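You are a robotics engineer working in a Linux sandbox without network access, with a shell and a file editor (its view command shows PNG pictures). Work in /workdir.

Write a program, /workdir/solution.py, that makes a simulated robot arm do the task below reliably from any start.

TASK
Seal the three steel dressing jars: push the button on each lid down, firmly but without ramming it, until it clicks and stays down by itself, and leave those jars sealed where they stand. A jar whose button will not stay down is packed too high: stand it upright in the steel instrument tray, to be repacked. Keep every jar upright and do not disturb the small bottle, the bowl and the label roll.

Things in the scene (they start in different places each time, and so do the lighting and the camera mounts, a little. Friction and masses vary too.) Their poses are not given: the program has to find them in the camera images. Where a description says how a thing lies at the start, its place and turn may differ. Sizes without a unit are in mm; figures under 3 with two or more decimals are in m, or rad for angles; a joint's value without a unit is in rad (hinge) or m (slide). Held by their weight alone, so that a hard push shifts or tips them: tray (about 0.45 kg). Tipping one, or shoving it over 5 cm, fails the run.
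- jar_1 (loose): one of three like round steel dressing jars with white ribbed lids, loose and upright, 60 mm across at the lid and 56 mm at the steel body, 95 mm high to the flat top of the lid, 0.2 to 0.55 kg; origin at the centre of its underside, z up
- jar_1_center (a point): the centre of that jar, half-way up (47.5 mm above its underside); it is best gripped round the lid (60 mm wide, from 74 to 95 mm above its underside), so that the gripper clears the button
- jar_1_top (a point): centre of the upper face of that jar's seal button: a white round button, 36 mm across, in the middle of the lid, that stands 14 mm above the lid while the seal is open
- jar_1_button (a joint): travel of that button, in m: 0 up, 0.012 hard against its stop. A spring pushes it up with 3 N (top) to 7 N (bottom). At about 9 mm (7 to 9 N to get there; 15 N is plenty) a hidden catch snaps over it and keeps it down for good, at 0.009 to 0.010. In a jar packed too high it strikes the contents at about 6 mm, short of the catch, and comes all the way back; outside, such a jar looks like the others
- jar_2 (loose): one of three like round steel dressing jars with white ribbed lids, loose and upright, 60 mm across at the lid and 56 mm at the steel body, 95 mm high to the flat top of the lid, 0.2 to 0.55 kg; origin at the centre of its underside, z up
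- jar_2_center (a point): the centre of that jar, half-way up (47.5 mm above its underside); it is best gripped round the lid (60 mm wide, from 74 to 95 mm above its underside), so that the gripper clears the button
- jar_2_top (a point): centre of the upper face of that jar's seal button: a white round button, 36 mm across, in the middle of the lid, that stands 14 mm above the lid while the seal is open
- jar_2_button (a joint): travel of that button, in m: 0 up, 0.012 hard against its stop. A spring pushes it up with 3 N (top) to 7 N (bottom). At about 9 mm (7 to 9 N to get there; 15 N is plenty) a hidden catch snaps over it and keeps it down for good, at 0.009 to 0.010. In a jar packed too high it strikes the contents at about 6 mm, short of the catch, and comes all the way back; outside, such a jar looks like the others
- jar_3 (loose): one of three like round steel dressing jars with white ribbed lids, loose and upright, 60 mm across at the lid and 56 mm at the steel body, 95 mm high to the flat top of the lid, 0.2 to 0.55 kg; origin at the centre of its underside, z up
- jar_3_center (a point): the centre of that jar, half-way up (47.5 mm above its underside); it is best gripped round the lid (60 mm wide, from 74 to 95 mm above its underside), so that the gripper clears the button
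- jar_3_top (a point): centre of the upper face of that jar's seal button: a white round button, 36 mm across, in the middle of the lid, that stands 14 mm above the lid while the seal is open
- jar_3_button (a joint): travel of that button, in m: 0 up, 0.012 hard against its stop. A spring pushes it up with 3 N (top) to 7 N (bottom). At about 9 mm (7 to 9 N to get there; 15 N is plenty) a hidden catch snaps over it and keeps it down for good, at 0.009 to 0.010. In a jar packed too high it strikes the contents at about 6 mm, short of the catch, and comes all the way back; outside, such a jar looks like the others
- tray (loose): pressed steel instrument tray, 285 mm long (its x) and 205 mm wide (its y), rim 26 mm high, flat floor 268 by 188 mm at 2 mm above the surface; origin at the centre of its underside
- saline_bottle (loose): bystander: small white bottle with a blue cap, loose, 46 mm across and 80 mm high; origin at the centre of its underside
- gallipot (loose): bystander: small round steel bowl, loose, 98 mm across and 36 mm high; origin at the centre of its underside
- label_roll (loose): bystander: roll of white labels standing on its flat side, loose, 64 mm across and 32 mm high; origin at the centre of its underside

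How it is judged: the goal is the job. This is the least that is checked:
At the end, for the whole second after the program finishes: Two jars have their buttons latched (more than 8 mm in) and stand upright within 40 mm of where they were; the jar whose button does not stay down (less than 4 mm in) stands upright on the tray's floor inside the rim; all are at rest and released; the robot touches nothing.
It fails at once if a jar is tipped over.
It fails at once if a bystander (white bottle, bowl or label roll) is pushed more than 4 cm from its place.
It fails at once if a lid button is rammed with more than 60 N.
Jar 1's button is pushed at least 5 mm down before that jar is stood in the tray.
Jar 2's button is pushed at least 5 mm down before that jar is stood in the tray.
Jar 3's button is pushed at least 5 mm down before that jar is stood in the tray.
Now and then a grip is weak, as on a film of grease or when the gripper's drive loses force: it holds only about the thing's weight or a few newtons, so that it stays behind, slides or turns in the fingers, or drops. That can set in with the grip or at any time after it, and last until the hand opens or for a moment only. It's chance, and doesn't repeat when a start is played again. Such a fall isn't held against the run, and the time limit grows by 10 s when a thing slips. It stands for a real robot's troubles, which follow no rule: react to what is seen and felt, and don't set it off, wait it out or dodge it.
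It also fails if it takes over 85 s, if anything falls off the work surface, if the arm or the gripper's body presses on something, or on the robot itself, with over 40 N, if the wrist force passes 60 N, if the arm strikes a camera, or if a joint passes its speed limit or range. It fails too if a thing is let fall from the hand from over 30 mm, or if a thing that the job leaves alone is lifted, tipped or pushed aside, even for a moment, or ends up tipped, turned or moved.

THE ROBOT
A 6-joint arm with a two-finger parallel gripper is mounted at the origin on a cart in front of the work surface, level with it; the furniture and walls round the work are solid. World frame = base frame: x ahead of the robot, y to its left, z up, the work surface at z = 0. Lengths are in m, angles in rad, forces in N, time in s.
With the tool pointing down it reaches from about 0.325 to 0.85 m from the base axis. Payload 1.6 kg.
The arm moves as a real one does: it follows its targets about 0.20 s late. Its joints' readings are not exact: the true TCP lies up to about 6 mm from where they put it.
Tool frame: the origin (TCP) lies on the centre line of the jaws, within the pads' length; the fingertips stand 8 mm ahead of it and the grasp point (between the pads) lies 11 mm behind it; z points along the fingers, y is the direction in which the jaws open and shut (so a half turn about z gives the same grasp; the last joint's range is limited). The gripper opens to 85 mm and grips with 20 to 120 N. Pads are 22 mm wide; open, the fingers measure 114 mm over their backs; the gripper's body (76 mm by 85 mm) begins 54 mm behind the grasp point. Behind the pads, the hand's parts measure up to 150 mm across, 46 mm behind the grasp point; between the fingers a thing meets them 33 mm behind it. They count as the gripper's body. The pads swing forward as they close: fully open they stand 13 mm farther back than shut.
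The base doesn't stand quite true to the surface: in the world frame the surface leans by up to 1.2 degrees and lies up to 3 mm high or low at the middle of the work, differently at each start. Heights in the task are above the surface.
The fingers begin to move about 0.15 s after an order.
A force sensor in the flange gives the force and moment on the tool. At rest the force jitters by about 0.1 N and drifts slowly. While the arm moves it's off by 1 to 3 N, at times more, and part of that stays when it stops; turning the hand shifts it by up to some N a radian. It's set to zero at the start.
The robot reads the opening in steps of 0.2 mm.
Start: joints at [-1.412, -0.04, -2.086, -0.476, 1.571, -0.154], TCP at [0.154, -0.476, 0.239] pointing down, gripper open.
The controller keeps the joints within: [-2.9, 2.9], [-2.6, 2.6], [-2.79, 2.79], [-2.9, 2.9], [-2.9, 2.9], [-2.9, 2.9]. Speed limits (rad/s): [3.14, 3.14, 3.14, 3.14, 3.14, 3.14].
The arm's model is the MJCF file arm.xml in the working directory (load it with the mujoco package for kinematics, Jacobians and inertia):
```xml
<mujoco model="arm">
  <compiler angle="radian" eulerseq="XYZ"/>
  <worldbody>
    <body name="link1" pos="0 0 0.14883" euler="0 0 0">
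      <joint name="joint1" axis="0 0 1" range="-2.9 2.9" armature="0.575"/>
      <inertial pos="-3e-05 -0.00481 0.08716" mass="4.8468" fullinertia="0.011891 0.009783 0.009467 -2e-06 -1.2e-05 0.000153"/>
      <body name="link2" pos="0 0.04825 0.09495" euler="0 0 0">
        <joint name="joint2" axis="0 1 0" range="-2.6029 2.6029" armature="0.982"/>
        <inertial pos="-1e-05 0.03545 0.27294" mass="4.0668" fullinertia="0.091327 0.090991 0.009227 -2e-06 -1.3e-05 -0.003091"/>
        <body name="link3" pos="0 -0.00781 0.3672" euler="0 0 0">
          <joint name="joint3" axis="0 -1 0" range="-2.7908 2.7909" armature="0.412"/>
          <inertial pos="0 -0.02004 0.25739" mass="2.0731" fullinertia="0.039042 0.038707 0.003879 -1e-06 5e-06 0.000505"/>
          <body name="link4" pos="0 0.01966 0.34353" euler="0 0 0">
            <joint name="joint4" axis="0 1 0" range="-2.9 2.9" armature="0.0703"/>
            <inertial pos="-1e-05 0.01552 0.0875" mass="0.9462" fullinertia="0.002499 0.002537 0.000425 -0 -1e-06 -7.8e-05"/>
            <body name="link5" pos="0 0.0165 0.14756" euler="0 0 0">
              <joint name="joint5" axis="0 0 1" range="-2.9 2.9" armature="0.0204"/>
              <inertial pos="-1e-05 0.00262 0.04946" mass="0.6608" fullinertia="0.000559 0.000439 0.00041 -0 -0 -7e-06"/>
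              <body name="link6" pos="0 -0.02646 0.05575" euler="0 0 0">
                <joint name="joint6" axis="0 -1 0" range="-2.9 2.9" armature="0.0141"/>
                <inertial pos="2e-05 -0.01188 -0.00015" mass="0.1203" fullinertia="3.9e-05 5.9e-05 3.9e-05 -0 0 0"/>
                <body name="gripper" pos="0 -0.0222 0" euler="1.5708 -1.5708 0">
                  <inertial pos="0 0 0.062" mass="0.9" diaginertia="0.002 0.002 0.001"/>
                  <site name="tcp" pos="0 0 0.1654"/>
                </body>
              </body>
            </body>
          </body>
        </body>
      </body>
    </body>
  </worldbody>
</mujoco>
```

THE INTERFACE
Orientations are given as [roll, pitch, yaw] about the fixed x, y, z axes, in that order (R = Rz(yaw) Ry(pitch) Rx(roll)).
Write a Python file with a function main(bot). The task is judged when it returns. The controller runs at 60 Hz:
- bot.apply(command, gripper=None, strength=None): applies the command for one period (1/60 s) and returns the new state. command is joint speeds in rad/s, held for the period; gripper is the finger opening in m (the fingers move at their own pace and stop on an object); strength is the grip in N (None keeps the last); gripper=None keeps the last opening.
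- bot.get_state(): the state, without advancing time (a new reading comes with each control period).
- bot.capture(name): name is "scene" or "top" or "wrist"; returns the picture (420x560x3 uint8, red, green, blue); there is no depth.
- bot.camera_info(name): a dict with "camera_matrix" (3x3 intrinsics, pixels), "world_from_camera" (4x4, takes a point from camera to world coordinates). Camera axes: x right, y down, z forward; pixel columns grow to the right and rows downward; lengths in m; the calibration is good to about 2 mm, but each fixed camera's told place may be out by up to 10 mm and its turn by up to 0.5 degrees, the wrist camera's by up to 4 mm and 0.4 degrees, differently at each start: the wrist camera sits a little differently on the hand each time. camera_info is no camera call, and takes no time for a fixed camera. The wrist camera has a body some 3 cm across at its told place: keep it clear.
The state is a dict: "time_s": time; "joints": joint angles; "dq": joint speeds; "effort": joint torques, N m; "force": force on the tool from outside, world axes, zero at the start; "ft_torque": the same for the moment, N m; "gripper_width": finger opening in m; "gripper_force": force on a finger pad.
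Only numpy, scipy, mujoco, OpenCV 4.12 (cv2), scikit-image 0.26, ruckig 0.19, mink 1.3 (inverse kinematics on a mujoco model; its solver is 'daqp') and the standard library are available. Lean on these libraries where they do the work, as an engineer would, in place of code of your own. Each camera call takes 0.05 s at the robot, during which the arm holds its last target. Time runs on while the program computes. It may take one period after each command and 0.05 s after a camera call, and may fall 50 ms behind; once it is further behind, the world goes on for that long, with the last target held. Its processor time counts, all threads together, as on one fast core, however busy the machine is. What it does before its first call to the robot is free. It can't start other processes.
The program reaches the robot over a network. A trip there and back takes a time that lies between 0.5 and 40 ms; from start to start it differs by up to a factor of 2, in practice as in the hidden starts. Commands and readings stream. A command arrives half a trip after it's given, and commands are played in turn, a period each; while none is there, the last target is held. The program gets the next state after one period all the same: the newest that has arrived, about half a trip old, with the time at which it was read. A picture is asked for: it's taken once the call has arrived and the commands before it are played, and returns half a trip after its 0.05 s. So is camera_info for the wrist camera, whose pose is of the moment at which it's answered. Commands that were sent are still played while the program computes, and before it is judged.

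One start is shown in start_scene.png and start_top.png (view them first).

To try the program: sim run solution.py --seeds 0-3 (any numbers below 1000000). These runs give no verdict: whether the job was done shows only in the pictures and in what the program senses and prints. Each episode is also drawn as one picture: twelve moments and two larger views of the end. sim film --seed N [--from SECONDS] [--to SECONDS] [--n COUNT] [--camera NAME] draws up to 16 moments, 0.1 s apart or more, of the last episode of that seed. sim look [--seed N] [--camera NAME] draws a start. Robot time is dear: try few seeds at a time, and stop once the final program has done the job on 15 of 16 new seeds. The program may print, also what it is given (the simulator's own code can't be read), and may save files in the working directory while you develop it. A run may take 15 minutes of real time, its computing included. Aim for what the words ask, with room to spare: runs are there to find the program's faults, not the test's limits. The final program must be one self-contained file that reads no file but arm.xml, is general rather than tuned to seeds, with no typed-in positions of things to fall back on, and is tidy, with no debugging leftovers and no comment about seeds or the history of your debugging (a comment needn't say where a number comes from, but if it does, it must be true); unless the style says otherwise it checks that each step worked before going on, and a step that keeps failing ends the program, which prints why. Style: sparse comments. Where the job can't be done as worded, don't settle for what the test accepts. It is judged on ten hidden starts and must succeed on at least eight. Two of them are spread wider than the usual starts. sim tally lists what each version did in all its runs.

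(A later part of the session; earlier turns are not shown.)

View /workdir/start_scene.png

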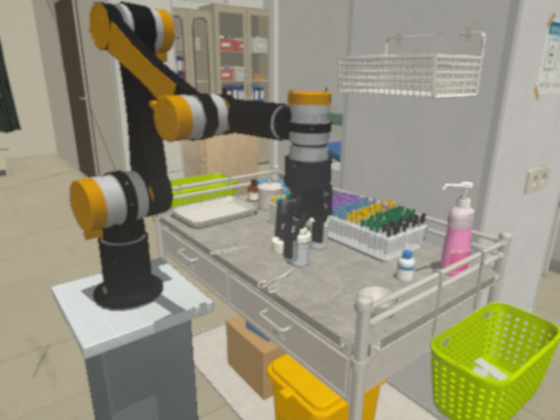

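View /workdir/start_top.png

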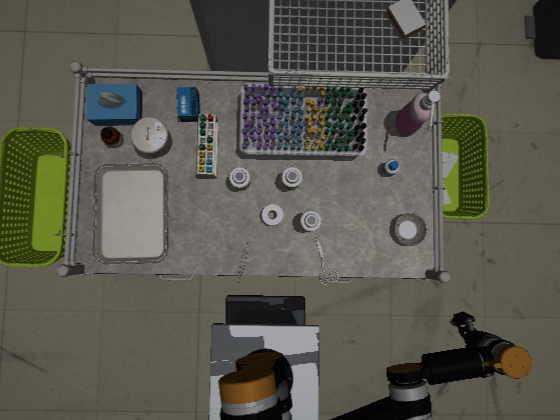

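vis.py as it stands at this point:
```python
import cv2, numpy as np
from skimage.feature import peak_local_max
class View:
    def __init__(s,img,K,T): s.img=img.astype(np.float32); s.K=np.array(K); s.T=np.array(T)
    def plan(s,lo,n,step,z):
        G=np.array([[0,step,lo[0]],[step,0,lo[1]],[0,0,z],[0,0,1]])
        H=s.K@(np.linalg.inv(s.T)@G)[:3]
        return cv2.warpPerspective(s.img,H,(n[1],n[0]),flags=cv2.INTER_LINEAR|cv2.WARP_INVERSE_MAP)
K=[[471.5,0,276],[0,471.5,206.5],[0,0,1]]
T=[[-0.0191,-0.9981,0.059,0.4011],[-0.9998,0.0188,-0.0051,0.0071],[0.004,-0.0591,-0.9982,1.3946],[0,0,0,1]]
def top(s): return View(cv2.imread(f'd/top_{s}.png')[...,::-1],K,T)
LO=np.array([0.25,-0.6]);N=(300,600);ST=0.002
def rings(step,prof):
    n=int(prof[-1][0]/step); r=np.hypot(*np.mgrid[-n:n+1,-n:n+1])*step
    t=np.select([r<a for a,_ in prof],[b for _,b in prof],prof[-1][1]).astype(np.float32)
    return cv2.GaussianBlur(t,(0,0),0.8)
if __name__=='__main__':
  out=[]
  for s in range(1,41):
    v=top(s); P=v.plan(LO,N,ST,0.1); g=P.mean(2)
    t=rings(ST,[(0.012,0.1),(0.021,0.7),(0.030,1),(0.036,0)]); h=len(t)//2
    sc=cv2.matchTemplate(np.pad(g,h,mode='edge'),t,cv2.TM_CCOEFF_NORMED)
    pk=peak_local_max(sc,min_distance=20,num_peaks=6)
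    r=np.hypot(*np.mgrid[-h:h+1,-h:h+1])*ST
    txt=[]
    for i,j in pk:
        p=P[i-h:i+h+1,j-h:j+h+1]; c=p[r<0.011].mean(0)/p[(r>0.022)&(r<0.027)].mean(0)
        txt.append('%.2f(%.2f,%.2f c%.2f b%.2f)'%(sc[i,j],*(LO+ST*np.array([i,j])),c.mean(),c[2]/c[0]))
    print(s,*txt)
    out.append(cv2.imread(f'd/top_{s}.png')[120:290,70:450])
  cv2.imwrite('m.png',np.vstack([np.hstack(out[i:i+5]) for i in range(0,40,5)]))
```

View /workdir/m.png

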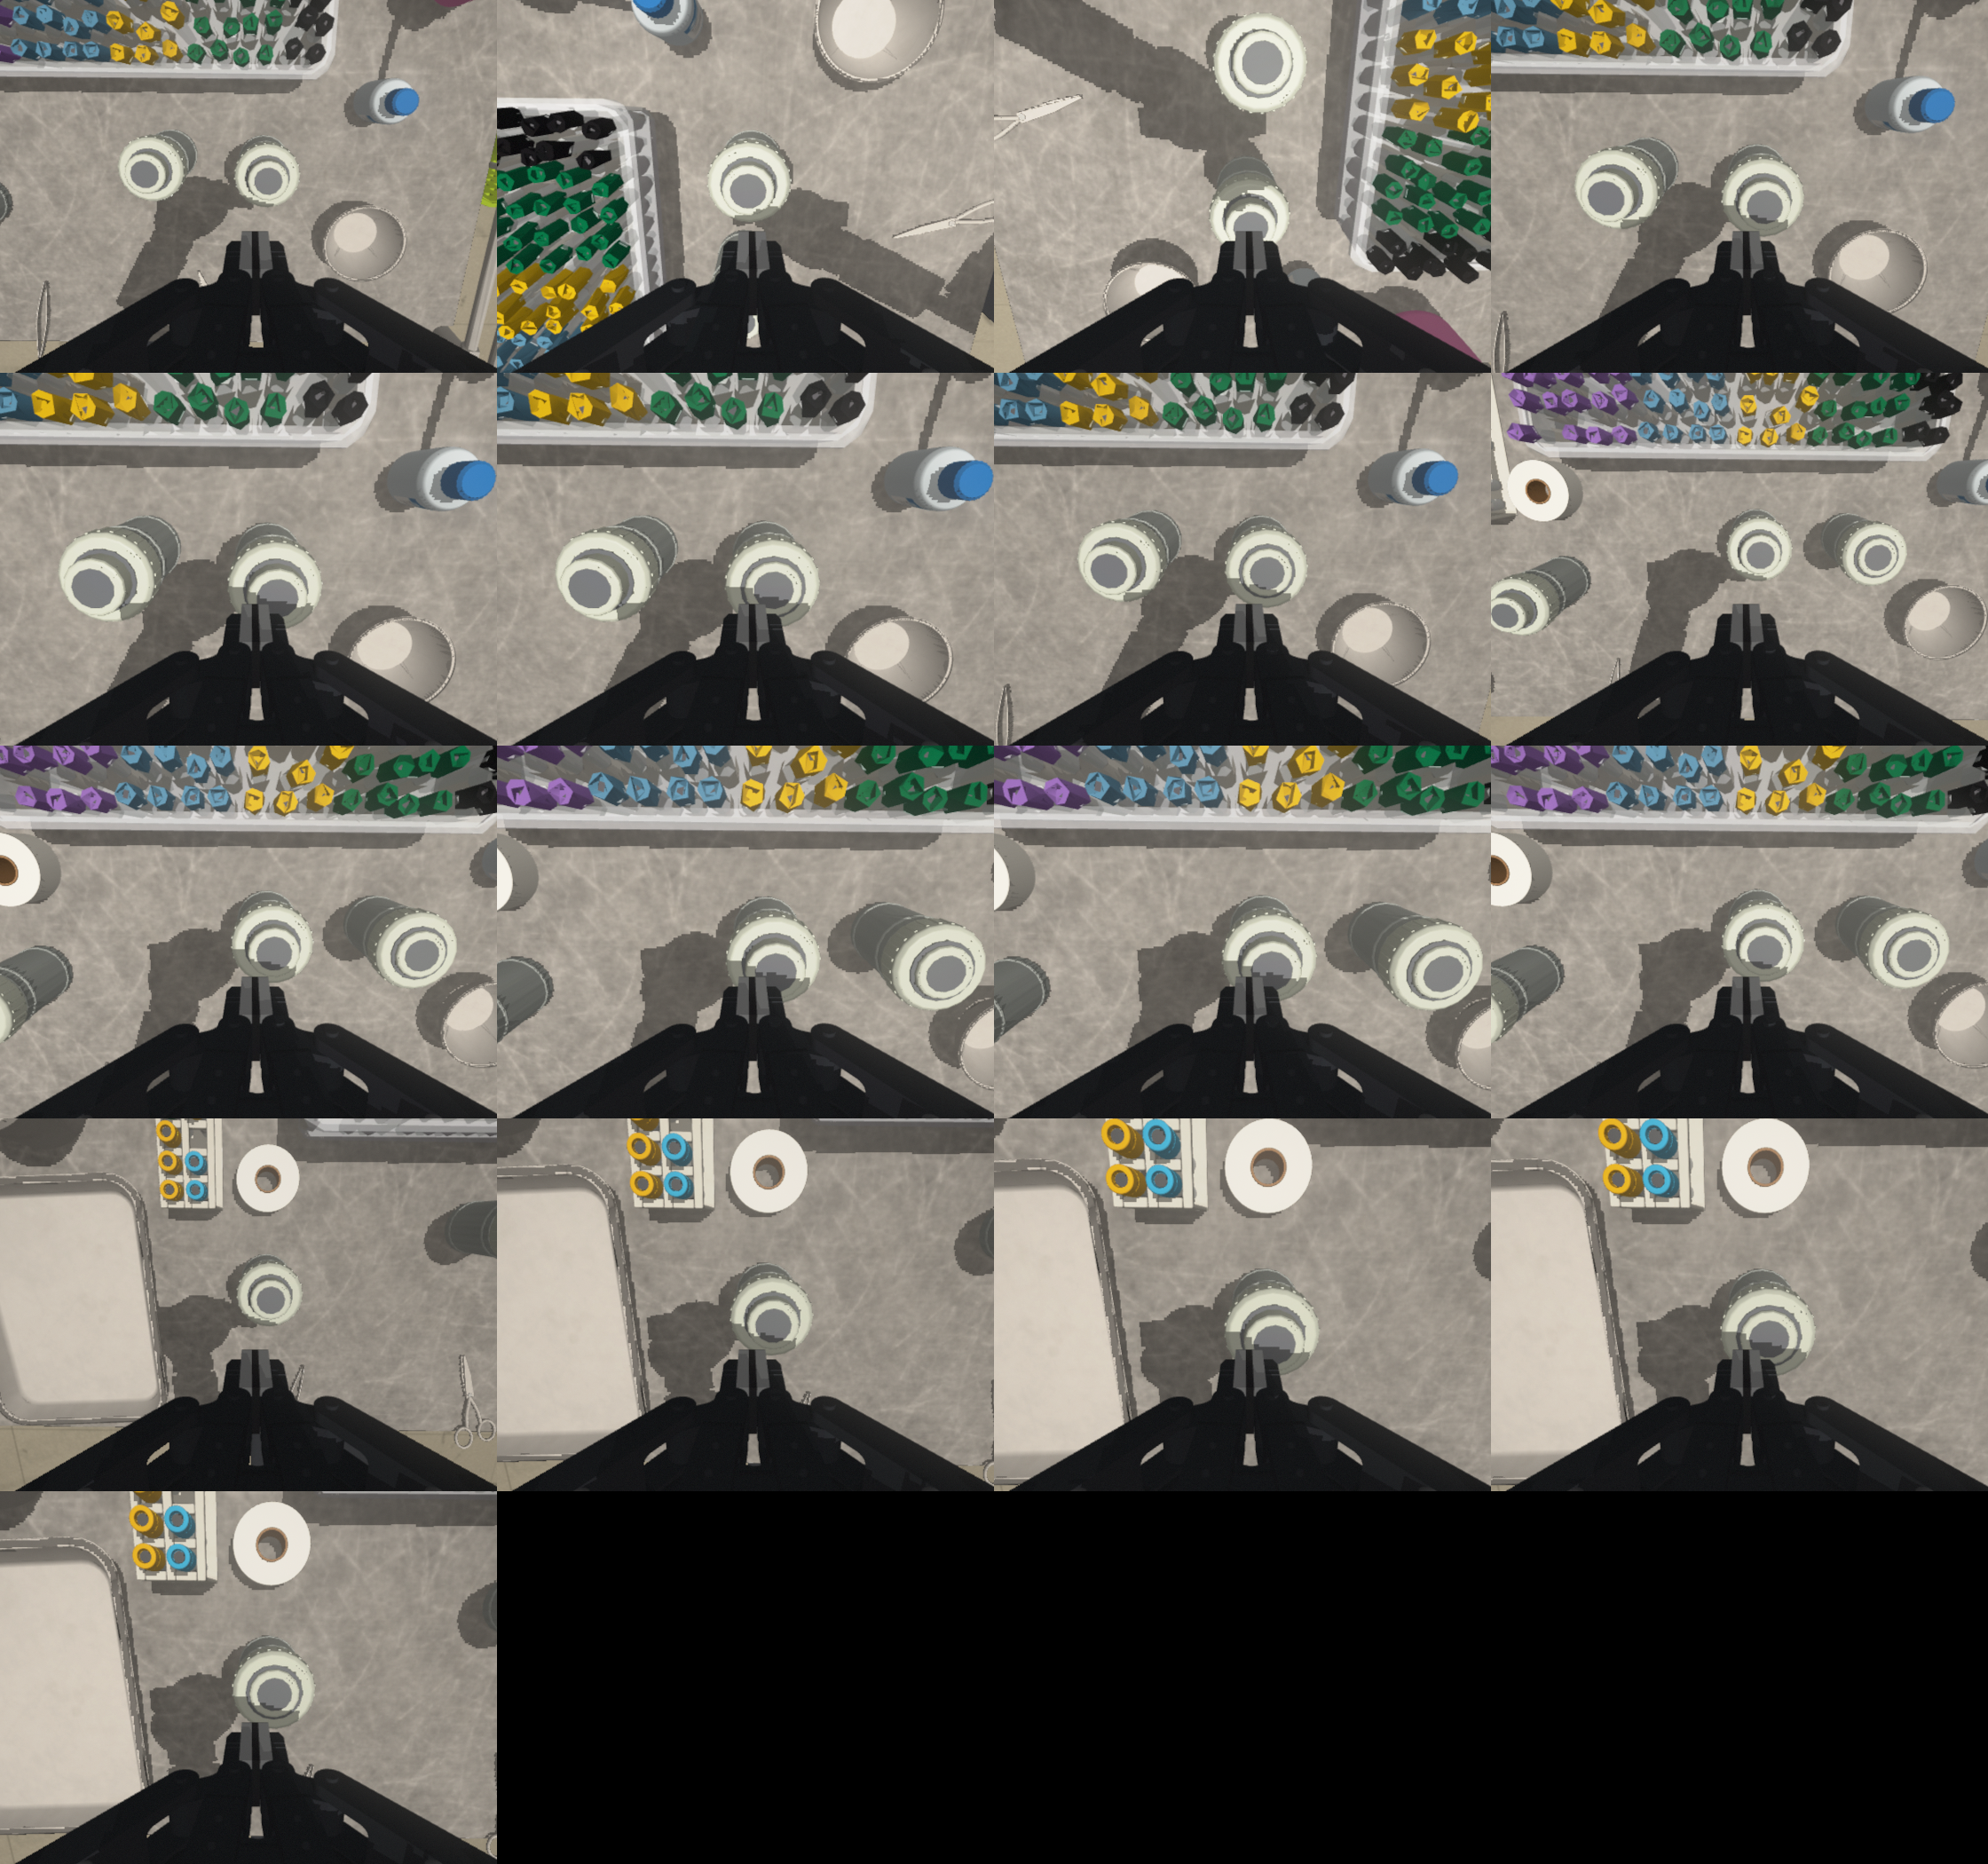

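```bash
cd /workdir; cat > solution.py <<'E'
"""Seal the dressing jars; stand any whose button springs back in the tray."""
import cv2
import mink
import mujoco
import numpy as np
from ruckig import ControlInterface, InputParameter, OutputParameter, Result, Ruckig
from scipy import ndimage
from skimage.feature import peak_local_max
from skimage.graph import route_through_array

DT = 1 / 60
REACH = (0.335, 0.84)

JAR_COUNT = 3
JAR_RADIUS = 0.030
BUTTON_Z = 0.109
BUTTON_RADIUS = 0.018
DISC_RADIUS = 0.012  # grey disc on the button
TRAY_HALF = np.array([0.1425, 0.1025])
TRAY_FLAT_HALF = np.array([0.129, 0.089])  # the part of the floor that looks bright
TRAY_FLOOR_Z = 0.002

# Looks from above, as rings of (outer radius, brightness).
JAR_RINGS = [(0.011, 0.05), (0.0165, 1), (0.020, 0.2), (0.029, 1), (0.034, 0)]
ROLL_RINGS = [(0.013, 0), (0.032, 1), (0.038, 0.3)]
BOWL_RINGS = [(0.025, 1), (0.048, 0), (0.054, 0.2)]

# Heights of the TCP above the surface.
TRAVEL_Z = 0.23
LOOK_Z = 0.17
HOVER_Z = 0.138
TOUCH_Z = BUTTON_Z + 0.008
GRASP_Z = 0.076

# Heights of a carried jar: over the tray's rim, or over other jars too.
LOW_CARRY = 0.045
HIGH_CARRY = 0.135

OPEN = 0.085
GRIP_N = 70
PRESS_N = (14, 20, 20)
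CARRY_TRIES = 5


class Failure(Exception):
    pass


def rotation(angle):
    c, s = np.cos(angle), np.sin(angle)
    return np.array([[c, -s], [s, c]])


# ---------------------------------------------------------------- vision

class Grid:
    """A level raster: rows run along world x, columns along world y."""

    def __init__(self, centre, half, step):
        self.step = step
        n = np.round(np.broadcast_to(half, 2) / step).astype(int)
        self.origin = np.asarray(centre) - n * step
        self.shape = tuple(2 * n + 1)
        self.xy = self.origin + step * np.moveaxis(np.indices(self.shape), 0, -1)

    def cell(self, xy):
        ij = np.round((np.asarray(xy) - self.origin) / self.step).astype(int)
        return tuple(np.clip(ij, 0, np.array(self.shape) - 1).T)

    def distance(self, xy):
        return np.linalg.norm(self.xy - xy, axis=-1)


def workspace(step, shift=(0, 0)):
    return Grid(np.add((0.5, 0), shift), (0.35, 0.7), step)


class View:
    def __init__(self, bot, name):
        self.image = bot.capture(name).astype(np.float32)
        info = bot.camera_info(name)
        self.projection = info["camera_matrix"] @ np.linalg.inv(info["world_from_camera"])[:3]

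    def plan(self, grid, z):
        """The picture projected onto the grid at height z."""
        (x, y), step = grid.origin, grid.step
        warp = self.projection @ np.array([[0, step, x], [step, 0, y], [0, 0, z], [0, 0, 1]])
        return cv2.warpPerspective(self.image, warp, grid.shape[::-1], borderMode=cv2.BORDER_REPLICATE,
                                   flags=cv2.INTER_LINEAR | cv2.WARP_INVERSE_MAP)


def log_grey(plan):
    return np.log(plan.mean(axis=2) + 10)


def edge_directions(plan):
    gx, gy = np.gradient(cv2.GaussianBlur(log_grey(plan), (0, 0), 1))
    size = np.hypot(gx, gy) + 0.02
    return gx / size, gy / size


def outline_score(edges, bright):
    """How well the edges agree with the outline of a bright shape, at most 1."""
    tx, ty = np.gradient(cv2.GaussianBlur(bright.astype(np.float32), (0, 0), 1))
    return (cv2.filter2D(edges[0], -1, tx) + cv2.filter2D(edges[1], -1, ty)) / np.hypot(tx, ty).sum()


def ring_matches(view, rings, z):
    """Best matches first, as (place, colour of the core relative to its surround)."""
    grid = workspace(0.002)
    plan = view.plan(grid, z)
    r = Grid((0, 0), rings[-1][0], grid.step).distance((0, 0))
    template = np.select([r < a for a, _ in rings], [b for _, b in rings], rings[-1][1])
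    template = cv2.GaussianBlur(template.astype(np.float32), (0, 0), 0.8)
    score = cv2.matchTemplate(log_grey(plan), template, cv2.TM_CCOEFF_NORMED)
    n = len(r)
    matches = []
    for i, j in peak_local_max(score, min_distance=20, threshold_abs=0.3, num_peaks=30, exclude_border=False):
        patch = plan[i:i + n, j:j + n] + 1
        core = patch[r < 0.011].mean(axis=0) / patch[(r > 0.022) & (r < 0.027)].mean(axis=0)
        matches.append((grid.xy[i + n // 2, j + n // 2], core))
    return matches


def is_brown(core):
    return core[2] < 0.945 * core[0] and core.mean() < 0.68


def clutter_mask(view, grid):
    """Tall coloured things (tubes, bottles, boxes), grown to cover their holders."""
    plan = view.plan(grid, 0.08)
    saturation = np.ptp(plan, axis=2) / (plan.max(axis=2) + 25)
    coloured = ndimage.binary_opening(saturation > 0.3, np.ones((2, 2)))
    return ndimage.distance_transform_edt(~coloured) * grid.step < 0.02


def jar_candidates(view):
    grid = workspace(0.004)
    clutter = clutter_mask(view, grid)
    return [xy for xy, core in ring_matches(view, JAR_RINGS, 0.105)
            if core.mean() < 0.92 and not is_brown(core)
            and np.linalg.norm(xy) < REACH[1] and not clutter[grid.cell(xy)]]


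def low_bystanders(view):
    rolls = [xy for xy, core in ring_matches(view, ROLL_RINGS, 0.032) if is_brown(core)]
    bowls = [xy for xy, core in ring_matches(view, BOWL_RINGS, 0.01) if core.mean() > 1]
    return rolls[:1] + bowls[:1]


def find_button(view, near, z, radius, others=()):
    """Centre of the button seen within radius of near, or None."""
    grid = Grid(near, radius + 0.025, 0.0005)
    edges = edge_directions(view.plan(grid, z))
    r = Grid((0, 0), 0.024, grid.step).distance((0, 0))
    score = np.max([0.75 * outline_score(edges, r > scale * DISC_RADIUS)
                    + 0.25 * outline_score(edges, r < scale * BUTTON_RADIUS)
                    for scale in (0.92, 0.97, 1.02)], axis=0)
    score[grid.distance(near) > radius] = 0
    for xy in others:
        score[grid.distance(xy) < 1.5 * JAR_RADIUS] = 0
    best = np.unravel_index(score.argmax(), score.shape)
    print("DBG button", round(float(score[best]), 2), ((grid.xy[best] - near) * 1000).round(1))
    return grid.xy[best] if score[best] > 0.33 else None


class Tray:
    def __init__(self, view):
        grid = workspace(0.004)
        edges = edge_directions(view.plan(grid, TRAY_FLOOR_Z))
        patch = Grid((0, 0), 0.168, grid.step).xy
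        yaws = np.radians(np.arange(-90, 90, 3))
        score = np.array([outline_score(edges, (abs(patch @ rotation(yaw)) < TRAY_FLAT_HALF).all(axis=-1))
                          for yaw in yaws])
        if score.max() < 0.4:
            raise Failure("the tray is not to be seen")
        k, i, j = np.unravel_index(score.argmax(), score.shape)
        self.centre, self.axes = grid.xy[i, j], rotation(yaws[k])

    def outside(self, xy):
        """Distance beyond the rim; negative inside."""
        return (abs((xy - self.centre) @ self.axes) - TRAY_HALF).max(axis=-1)

    def places(self, count):
        return [self.centre + self.axes[:, 0] * 0.08 * (k - (count - 1) / 2) for k in range(count)]


# ---------------------------------------------------------------- planning

class Surface:
    """The work surface as the arm feels it, fitted to the touched buttons."""

    def __init__(self, places, heights):
        self.centre, self.level = np.mean(places, axis=0), np.mean(heights)
        spread = np.asarray(places) - self.centre
        # The ridge term keeps the slope sane when the jars stand in a row.
        self.slope = np.linalg.solve(spread.T @ spread + 0.03 ** 2 * np.eye(2),
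                                     spread.T @ (np.asarray(heights) - self.level))

    def z(self, xy):
        return self.level + (xy - self.centre) @ self.slope


class Map:
    """Free room on the surface. shift corrects the top camera's calibration."""

    def __init__(self, view, shift, tray, jars):
        self.grid = grid = workspace(0.004, shift)
        self.to_clutter = ndimage.distance_transform_edt(~clutter_mask(view, workspace(grid.step))) * grid.step
        self.to_low = np.ones(grid.shape)
        for xy in low_bystanders(view):
            self.to_low = np.minimum(self.to_low, grid.distance(xy + shift) - 0.045)
        # There is known to be surface only between the things that stand on it.
        extent = abs(tray.axes) @ (TRAY_HALF - 0.04)
        known = np.vstack([jars, tray.centre - extent, tray.centre + extent])
        between = ((grid.xy > known.min(axis=0) - 0.01) & (grid.xy < known.max(axis=0) + 0.01)).all(axis=-1)
        self.allowed = between & (grid.distance((0, 0)) > REACH[0])

    def to_tall(self, jars):
        return np.min([self.to_clutter] + [self.grid.distance(xy) - JAR_RADIUS for xy in jars], axis=0)

    def grasp_yaw(self, xy, others):
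        room = self.to_tall(others)
        fingers = np.array([(x, y) for x in (-0.012, 0.012) for y in (-0.065, -0.045, 0.045, 0.065)])

        def merit(yaw):
            return min(room[self.grid.cell(xy + fingers @ rotation(yaw).T)].min(), 0.04) - 0.004 * abs(yaw)
        return max(np.radians(np.arange(-90, 91, 10)), key=merit)

    def route(self, start, goal, others):
        """A path for a carried jar, and the height at which it is clear."""
        grid = self.grid
        gap = self.to_tall(others) - JAR_RADIUS
        cost = (1 + 200 * np.exp(-gap / 0.008) + 20 * np.exp(-np.maximum(self.to_low - JAR_RADIUS, 0) / 0.008)
                + 1e4 * ~self.allowed)
        cells, _ = route_through_array(cost, grid.cell(start), grid.cell(goal))
        path = np.vstack([[start] * 16, grid.xy[tuple(np.transpose(cells))], [goal] * 16])
        path = ndimage.gaussian_filter1d(path, 4, axis=0, mode="nearest")
        gaps = gap[grid.cell(path)]
        clear = gaps.min() >= min(0.012, min(gaps[0], gaps[-1]) - 0.003)
        return path, LOW_CARRY if clear else HIGH_CARRY


# ---------------------------------------------------------------- motion

class Arm:
    """Moves the downward-pointing tool through poses (x, y, z, yaw)."""

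    def __init__(self, bot):
        model = mujoco.MjModel.from_xml_path("arm.xml")
        self.ordered, self.sensed = mink.Configuration(model), mink.Configuration(model)
        self.task = mink.FrameTask("tcp", "site", position_cost=1, orientation_cost=0.3)
        self.bot = bot
        self.state = bot.get_state()
        self.opening = 0.0
        self.sync()

    def sync(self):
        """Take the present joint readings as the held target."""
        self.ordered.update(self.state["joints"])
        self.pose = self.sensed_pose()

    def sensed_pose(self):
        self.sensed.update(self.state["joints"])
        tcp = self.sensed.get_transform_frame_to_world("tcp", "site")
        return np.append(tcp.translation(), tcp.rotation().compute_yaw_radians())

    def step(self, pose):
        self.pose = np.array(pose, float)
        self.task.set_target(mink.SE3.from_rotation_and_translation(
            mink.SO3.from_rpy_radians(np.pi, 0, self.pose[3]), self.pose[:3]))
        speeds = mink.solve_ik(self.ordered, [self.task], DT, "daqp", damping=1e-8)
        speeds /= max(1, abs(speeds).max() / 2.4)
        self.ordered.integrate_inplace(speeds, DT)
        self.state = self.bot.apply(speeds, self.opening, GRIP_N)

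    def creep(self, z_speed):
        self.step(self.pose + (0, 0, z_speed * DT, 0))

    def hold(self, seconds):
        """Stand still; returns the wrist force at the end of the wait."""
        forces = []
        for _ in range(round(seconds / DT)):
            self.step(self.pose)
            forces.append(self.state["force"])
        return np.mean(forces[-6:], axis=0)

    def follow(self, poses, speed=0.35, accel=1.0, stop=None):
        """Run through the poses; brakes and returns False once stop() is true."""
        poses = np.vstack([self.pose, poses])
        lengths = np.linalg.norm(np.diff(poses, axis=0) * (1, 1, 1, 0.2), axis=1)
        arc = np.append(0, np.cumsum(lengths + 1e-9))
        ruckig, now, then = Ruckig(1, DT), InputParameter(1), OutputParameter(1)
        now.current_position, now.target_position = [0], [arc[-1]]
        now.max_velocity, now.max_acceleration, now.max_jerk = [speed], [accel], [8 * accel]
        result, stopped = Result.Working, False
        while result == Result.Working:
            result = ruckig.update(now, then)
            then.pass_to_input(now)
            self.step([np.interp(then.new_position[0], arc, column) for column in poses.T])
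            if stop and not stopped and stop():
                stopped = True
                now.control_interface = ControlInterface.Velocity
                now.max_acceleration, now.max_jerk = [1.5], [20]
        return not stopped

    def move(self, xy, z, yaw, **options):
        return self.follow([[*xy, z, yaw]], **options)

    def move_z(self, z, **options):
        return self.move(self.pose[:2], z, self.pose[3], **options)

    def set_fingers(self, opening):
        """Order an opening and wait for the fingers to stop; returns their width."""
        self.opening = opening
        if abs(self.state["gripper_width"] - opening) > 0.002:
            self.hold(0.3)
            for _ in range(12):
                before = self.state["gripper_width"]
                self.hold(0.15)
                if abs(self.state["gripper_width"] - before) < 0.0005:
                    break
        return self.state["gripper_width"]


# ---------------------------------------------------------------- the job

class Job:
    def __init__(self, bot):
        self.bot = bot
        self.arm = Arm(bot)
        self.top = View(bot, "top")
        self.tray = Tray(self.top)
        self.camera_error = None  # of the wrist camera, turning with the hand
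        self.surface = self.map = None

    def run(self):
        jars, shifts, heights, unsealed = [], [], [], []
        candidates = jar_candidates(self.top)
        likely = sorted(candidates[:JAR_COUNT], key=lambda xy: xy[1])
        for guess in likely + candidates[JAR_COUNT:JAR_COUNT + 2]:
            if self.camera_error is None:
                xy = self.calibrate(guess)
            else:
                xy = self.locate(guess + np.mean(shifts, axis=0), 0, jars)
            if xy is None:
                continue
            xy, touch_z, sealed = self.seal(xy, jars)
            print(f"jar at {xy.round(3)}: {'sealed' if sealed else 'packed too high'}")
            if not sealed:
                unsealed.append(len(jars))
            jars.append(xy)
            shifts.append(xy - guess)
            heights.append(touch_z - TOUCH_Z)
            if len(jars) == JAR_COUNT:
                break
        else:
            raise Failure(f"found only {len(jars)} of {JAR_COUNT} jars")

        shift = np.mean(shifts, axis=0)
        self.tray.centre = self.tray.centre + shift
        self.surface = Surface(jars, heights)
        self.map = Map(self.top, shift, self.tray, jars)
        for k, place in zip(unsealed, self.tray.places(len(unsealed))):
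            jars[k] = self.stand_in_tray(jars[k], place, jars[:k] + jars[k + 1:])
            print(f"jar stands in the tray at {jars[k].round(3)}")

    def sight(self, near, yaw, radius, others=()):
        self.arm.move(near - rotation(yaw) @ (0.04, 0), LOOK_Z, yaw)
        self.arm.hold(0.4)
        z = BUTTON_Z + (self.surface.z(near) if self.surface else 0)
        return find_button(View(self.bot, "wrist"), near, z, radius, others)

    def calibrate(self, near):
        """Locate a jar from opposite sides, which reveals the wrist camera's error."""
        arm, yaw = self.arm, -np.pi / 2
        arm.move(near - rotation(yaw) @ (0.04, 0), TRAVEL_Z, yaw)
        arm.hold(0.6)
        arm.sync()
        first = self.sight(near, yaw, 0.04)
        second = None if first is None else self.sight(first, -yaw, 0.03)
        if second is None:
            return None
        self.camera_error = rotation(yaw).T @ (first - second) / 2
        print("DBG cam", self.camera_error)
        return (first + second) / 2

    def locate(self, near, yaw, others, radius=0.035):
        for turn in (yaw, yaw - np.copysign(1.2, yaw)):
            seen = self.sight(near, turn, radius, others)
            if seen is not None and np.linalg.norm(seen - near) > 0.02:
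                seen = self.sight(seen, turn, 0.02, others)
            if seen is not None:
                return seen - rotation(turn) @ self.camera_error
        return None

    def press(self, xy, force):
        """Push a button. Returns the TCP heights at which it was met, stopped and left."""
        arm = self.arm
        arm.move(xy, LOOK_Z - 0.01, 0)
        arm.move_z(HOVER_Z)
        zero = arm.hold(0.35)[2]
        pad_zero = arm.state["gripper_force"]

        def load():
            return arm.state["force"][2] - zero

        def touching():
            return arm.state["gripper_force"] - pad_zero > 0.6 or load() > 4

        def descend(speed):
            if arm.pose[2] < TOUCH_Z - 0.04:
                raise Failure(f"no firm contact with the button at {xy.round(3)}")
            arm.creep(-speed)

        while not touching():
            descend(0.018)
        met = arm.sensed_pose()[2]
        firm_periods = 0
        while firm_periods < 15:
            firm_periods += load() > force - 1
            descend(np.clip(0.001 * (force - load()), 0, 0.008))
        stopped = left = arm.sensed_pose()[2]
        print("DBG load", load(), arm.state["time_s"])
        while arm.sensed_pose()[2] < met + 0.002:
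            arm.creep(0.018)
            if touching():
                left = arm.sensed_pose()[2]
        return met, stopped, left

    def seal(self, xy, others):
        """Press until the button stays down or has twice come back from a full push."""
        top, comebacks = -np.inf, 0
        for force in PRESS_N:
            met, stopped, left = self.press(xy, force)
            self.arm.move_z(LOOK_Z - 0.01)
            top = max(top, met)
            travel, stays = top - stopped, top - left
            print(f"pressed with {force} N: went {travel * 1000:.1f} mm in, stays {stays * 1000:.1f} mm in")
            if travel > 0.009 and stays > 0.0075:
                return xy, top, True
            if travel > 0.005 and stays < 0.004:
                comebacks += 1
                if comebacks == 2:
                    return xy, top, False
            else:
                xy = self.locate(xy, 0, others)
                if xy is None:
                    raise Failure("lost sight of a jar after pressing it")
        raise Failure(f"the button at {xy.round(3)} neither latches nor springs back")

    def stand_in_tray(self, xy, place, others):
        for tries in range(CARRY_TRIES + 1):
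            yaw = self.arm.pose[3] if tries else self.map.grasp_yaw(xy, others)
            xy = self.locate(xy, yaw, others, radius=0.07)
            if xy is None:
                raise Failure("the jar to be repacked is not standing where it was left")
            if self.tray.outside(xy) < -JAR_RADIUS - 0.022:
                return xy
            if tries < CARRY_TRIES:
                if self.grasp(xy, self.map.grasp_yaw(xy, others)):
                    xy = self.carry(xy, place, others)
                else:
                    print("no good grip on the jar")
                self.release()
        raise Failure(f"the jar is not in the tray after {CARRY_TRIES} tries")

    def grasp(self, xy, yaw):
        arm, floor = self.arm, self.surface.z(xy)
        arm.opening = OPEN
        arm.move(xy, floor + HOVER_Z + 0.01, yaw)
        arm.set_fingers(OPEN)
        zero = arm.hold(0.2)[2]
        if not arm.move_z(floor + GRASP_Z, speed=0.06, stop=lambda: arm.state["force"][2] - zero > 8):
            return False
        arm.hold(0.2)
        return abs(arm.set_fingers(0) - 2 * JAR_RADIUS) < 0.005

    def button_in_hand(self):
        """Where the held jar's button appears relative to the hand, or None."""
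        self.arm.hold(0.3)
        pose = self.arm.sensed_pose()
        seen = find_button(View(self.bot, "wrist"), pose[:2], pose[2] + BUTTON_Z - GRASP_Z, 0.02)
        return None if seen is None else seen - pose[:2]

    def carry(self, xy, place, others):
        """Take the gripped jar towards place, putting it down early if it slips. Returns where it is."""
        arm, yaw = self.arm, self.arm.pose[3]
        path, height = self.map.route(xy, place, others)
        poses = np.column_stack([path, self.surface.z(path) + GRASP_Z + height, np.full(len(path), yaw)])
        rim = max(1, np.argmax(self.tray.outside(path) < JAR_RADIUS + 0.025))
        seat = self.button_in_hand()
        width, zero = arm.state["gripper_width"], arm.state["force"]
        print("DBG grip", width, arm.state["gripper_force"], height, yaw, zero, arm.state["time_s"])

        def lost():
            nonlocal xy
            if arm.state["gripper_width"] < width - 0.006:
                return True
            xy = arm.sensed_pose()[:2]
            return False

        def empty():
            return lost() and arm.state["gripper_width"] < BUTTON_RADIUS

        def bumped():
            return np.linalg.norm((arm.state["force"] - zero)[:2]) > 15

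        def insecure():
            return lost() or bumped() or arm.state["gripper_force"] < 0.25 * GRIP_N

        def seated():
            now = self.button_in_hand()
            print("DBG seat", arm.state["gripper_width"], arm.state["gripper_force"], (arm.state["force"] - zero).round(1), arm.state["time_s"])
            if seat is not None and (now is None or np.linalg.norm(now - seat) > 0.003):
                return False
            return not insecure()

        gently = dict(speed=0.15, accel=0.5)
        arrived = (arm.move_z(arm.pose[2] + 0.012, stop=insecure, **gently) and seated()
                   and arm.follow(poses[:1], stop=insecure, **gently)
                   and arm.follow(poses[:rim], stop=insecure, **gently) and seated()
                   and arm.follow(poses[rim:], stop=lambda: empty() or bumped(), **gently))
        if not arrived:
            print("the jar slipped in the fingers")
            print("DBG", arm.state)
        zero = arm.hold(0.3)
        if not empty():
            xy = arm.pose[:2].copy()
            self.set_down(zero[2])
        return xy

    def set_down(self, hanging):
        """Lower until the surface takes the jar, however far it has slid in the fingers."""
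        arm = self.arm
        standing = self.surface.z(arm.pose[:2]) + GRASP_Z
        while arm.state["force"][2] - hanging < 6 and arm.pose[2] > standing - 0.008:
            arm.creep(-0.025 if arm.pose[2] > standing + 0.008 else -0.01)
        print("DBG down", arm.sensed_pose()[2] - standing, arm.state["force"][2] - hanging, arm.state["time_s"])
        arm.move_z((arm.pose[2] + arm.sensed_pose()[2]) / 2)

    def release(self):
        arm = self.arm
        if arm.set_fingers(OPEN) < OPEN - 0.01 and arm.set_fingers(OPEN) < OPEN - 0.01:
            raise Failure("the fingers do not open")
        arm.move_z(max(LOOK_Z, arm.pose[2]), speed=0.15)


def main(bot):
    cv2.setNumThreads(1)
    try:
        Job(bot).run()
    except Failure as failure:
        print(f"stopped: {failure}")
    else:
        print("done")
E
cat > off.py <<'E'
import pickle,numpy as np,cv2,time,solution as S,vis
class B:
    def __init__(s,i,K,T): s.i,s.K,s.T=i,np.array(K),np.array(T)
    def capture(s,n): return s.i
    def camera_info(s,n): return dict(camera_matrix=s.K,world_from_camera=s.T)
if __name__=='__main__':
  L,P=pickle.load(open('d/p1.pkl','rb'))
  for im,K,T,F,xy in P:
    v=S.View(B(im,K,T),'w');print((np.linalg.inv(F)@T)[:3,3].round(4),F[2,3].round(3),end=' ');S.find_button(v,np.array(xy),0.105,0.04)
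  print('neg');v=S.View(B(*P[12][:3]),'w')
  for xy in([0.6,0.12],[0.62,0.2],[0.5,0.03],[0.5,0.23]):S.find_button(v,np.array(xy),0.109,0.04)
  out=[]
  for s in range(1,41):
    v=S.View(B(cv2.imread(f'd/top_{s}.png')[...,::-1],vis.K,vis.T),'t');c=S.jar_candidates(v);t=S.Tray(v);J=c[:3];m=S.Map(v,np.zeros(2),t,J);g=m.grid
    im=v.plan(g,0.05)[...,::-1].astype(np.uint8).copy();im[m.to_clutter==0,2]=200;im[~m.allowed]//=2
    pt=lambda p:tuple(int(a) for a in g.cell(p)[::-1])
    for p in S.low_bystanders(v):cv2.circle(im,pt(p),11,(255,255,0))
    for p in c[3:5]:cv2.circle(im,pt(p),5,(255,0,255))
    for k in range(3):
        o=J[:k]+J[k+1:];p,h=m.route(J[k],t.centre,o);y=m.grasp_yaw(J[k],o);d=S.rotation(y)@(0,0.057)
        cv2.polylines(im,[np.array([pt(q) for q in p])],False,(0,255,0) if h<0.1 else (0,0,255));cv2.line(im,pt(J[k]-d),pt(J[k]+d),(0,255,255))
    out.append(im[::-1,::-1][20:150,25:-35])
  cv2.imwrite('m.png',cv2.resize(np.vstack([np.hstack(out[i:i+5]) for i in range(0,40,5)]),None,fx=1.35,fy=1.35))
E
python off.py
```

View /workdir/m.png

```text
[ 0.0759 -0.0037 -0.1347] 0.223 DBG button 0.68 [  2. -11.]
[ 0.0759 -0.0039 -0.1346] 0.163 DBG button 0.69 [  6.5 -11. ]
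[ 0.0759 -0.004  -0.1347] 0.163 DBG button 0.55 [  2.  -15.5]
[ 0.0759 -0.0039 -0.1347] 0.163 DBG button 0.64 [  1.5 -11. ]
[ 0.0759 -0.0039 -0.1347] 0.133 DBG button 0.46 [  2. -11.]
[ 0.0759 -0.0039 -0.1347] 0.133 DBG button 0.69 [  7.5 -10.5]
[ 0.0759 -0.0039 -0.1348] 0.162 DBG button 0.66 [  6.5 -10.5]
[ 0.0759 -0.004  -0.1348] 0.222 DBG button 0.69 [  1.  -11.5]
[ 0.0759 -0.004  -0.1346] 0.163 DBG button 0.63 [  1. -11.]
[ 0.0759 -0.0039 -0.1347] 0.133 DBG button 0.46 [  1.5 -12. ]
[ 0.0759 -0.0039 -0.1347] 0.133 DBG button 0.45 [  2. -11.]
[ 0.0759 -0.0039 -0.1348] 0.162 DBG button 0.64 [  2. -11.]
[ 0.0759 -0.004  -0.1347] 0.223 DBG button 0.68 [  1.5 -11.5]
[ 0.0759 -0.0039 -0.1346] 0.163 DBG button 0.65 [  1.  -11.5]
[ 0.0759 -0.0039 -0.1347] 0.133 DBG button 0.5 [  1.5 -12. ]
[ 0.0759 -0.0039 -0.1347] 0.132 DBG button 0.67 [  5.  -10.5]
[ 0.0759 -0.0039 -0.1348] 0.162 DBG button 0.7 [  4.  -10.5]
neg
DBG button 0.4 [ 2.  -7.5]
DBG button 0.27 [ 32.  -13.5]
DBG button 0.18 [32.  23.5]
DBG button 0.21 [-10.5 -27.5]
```

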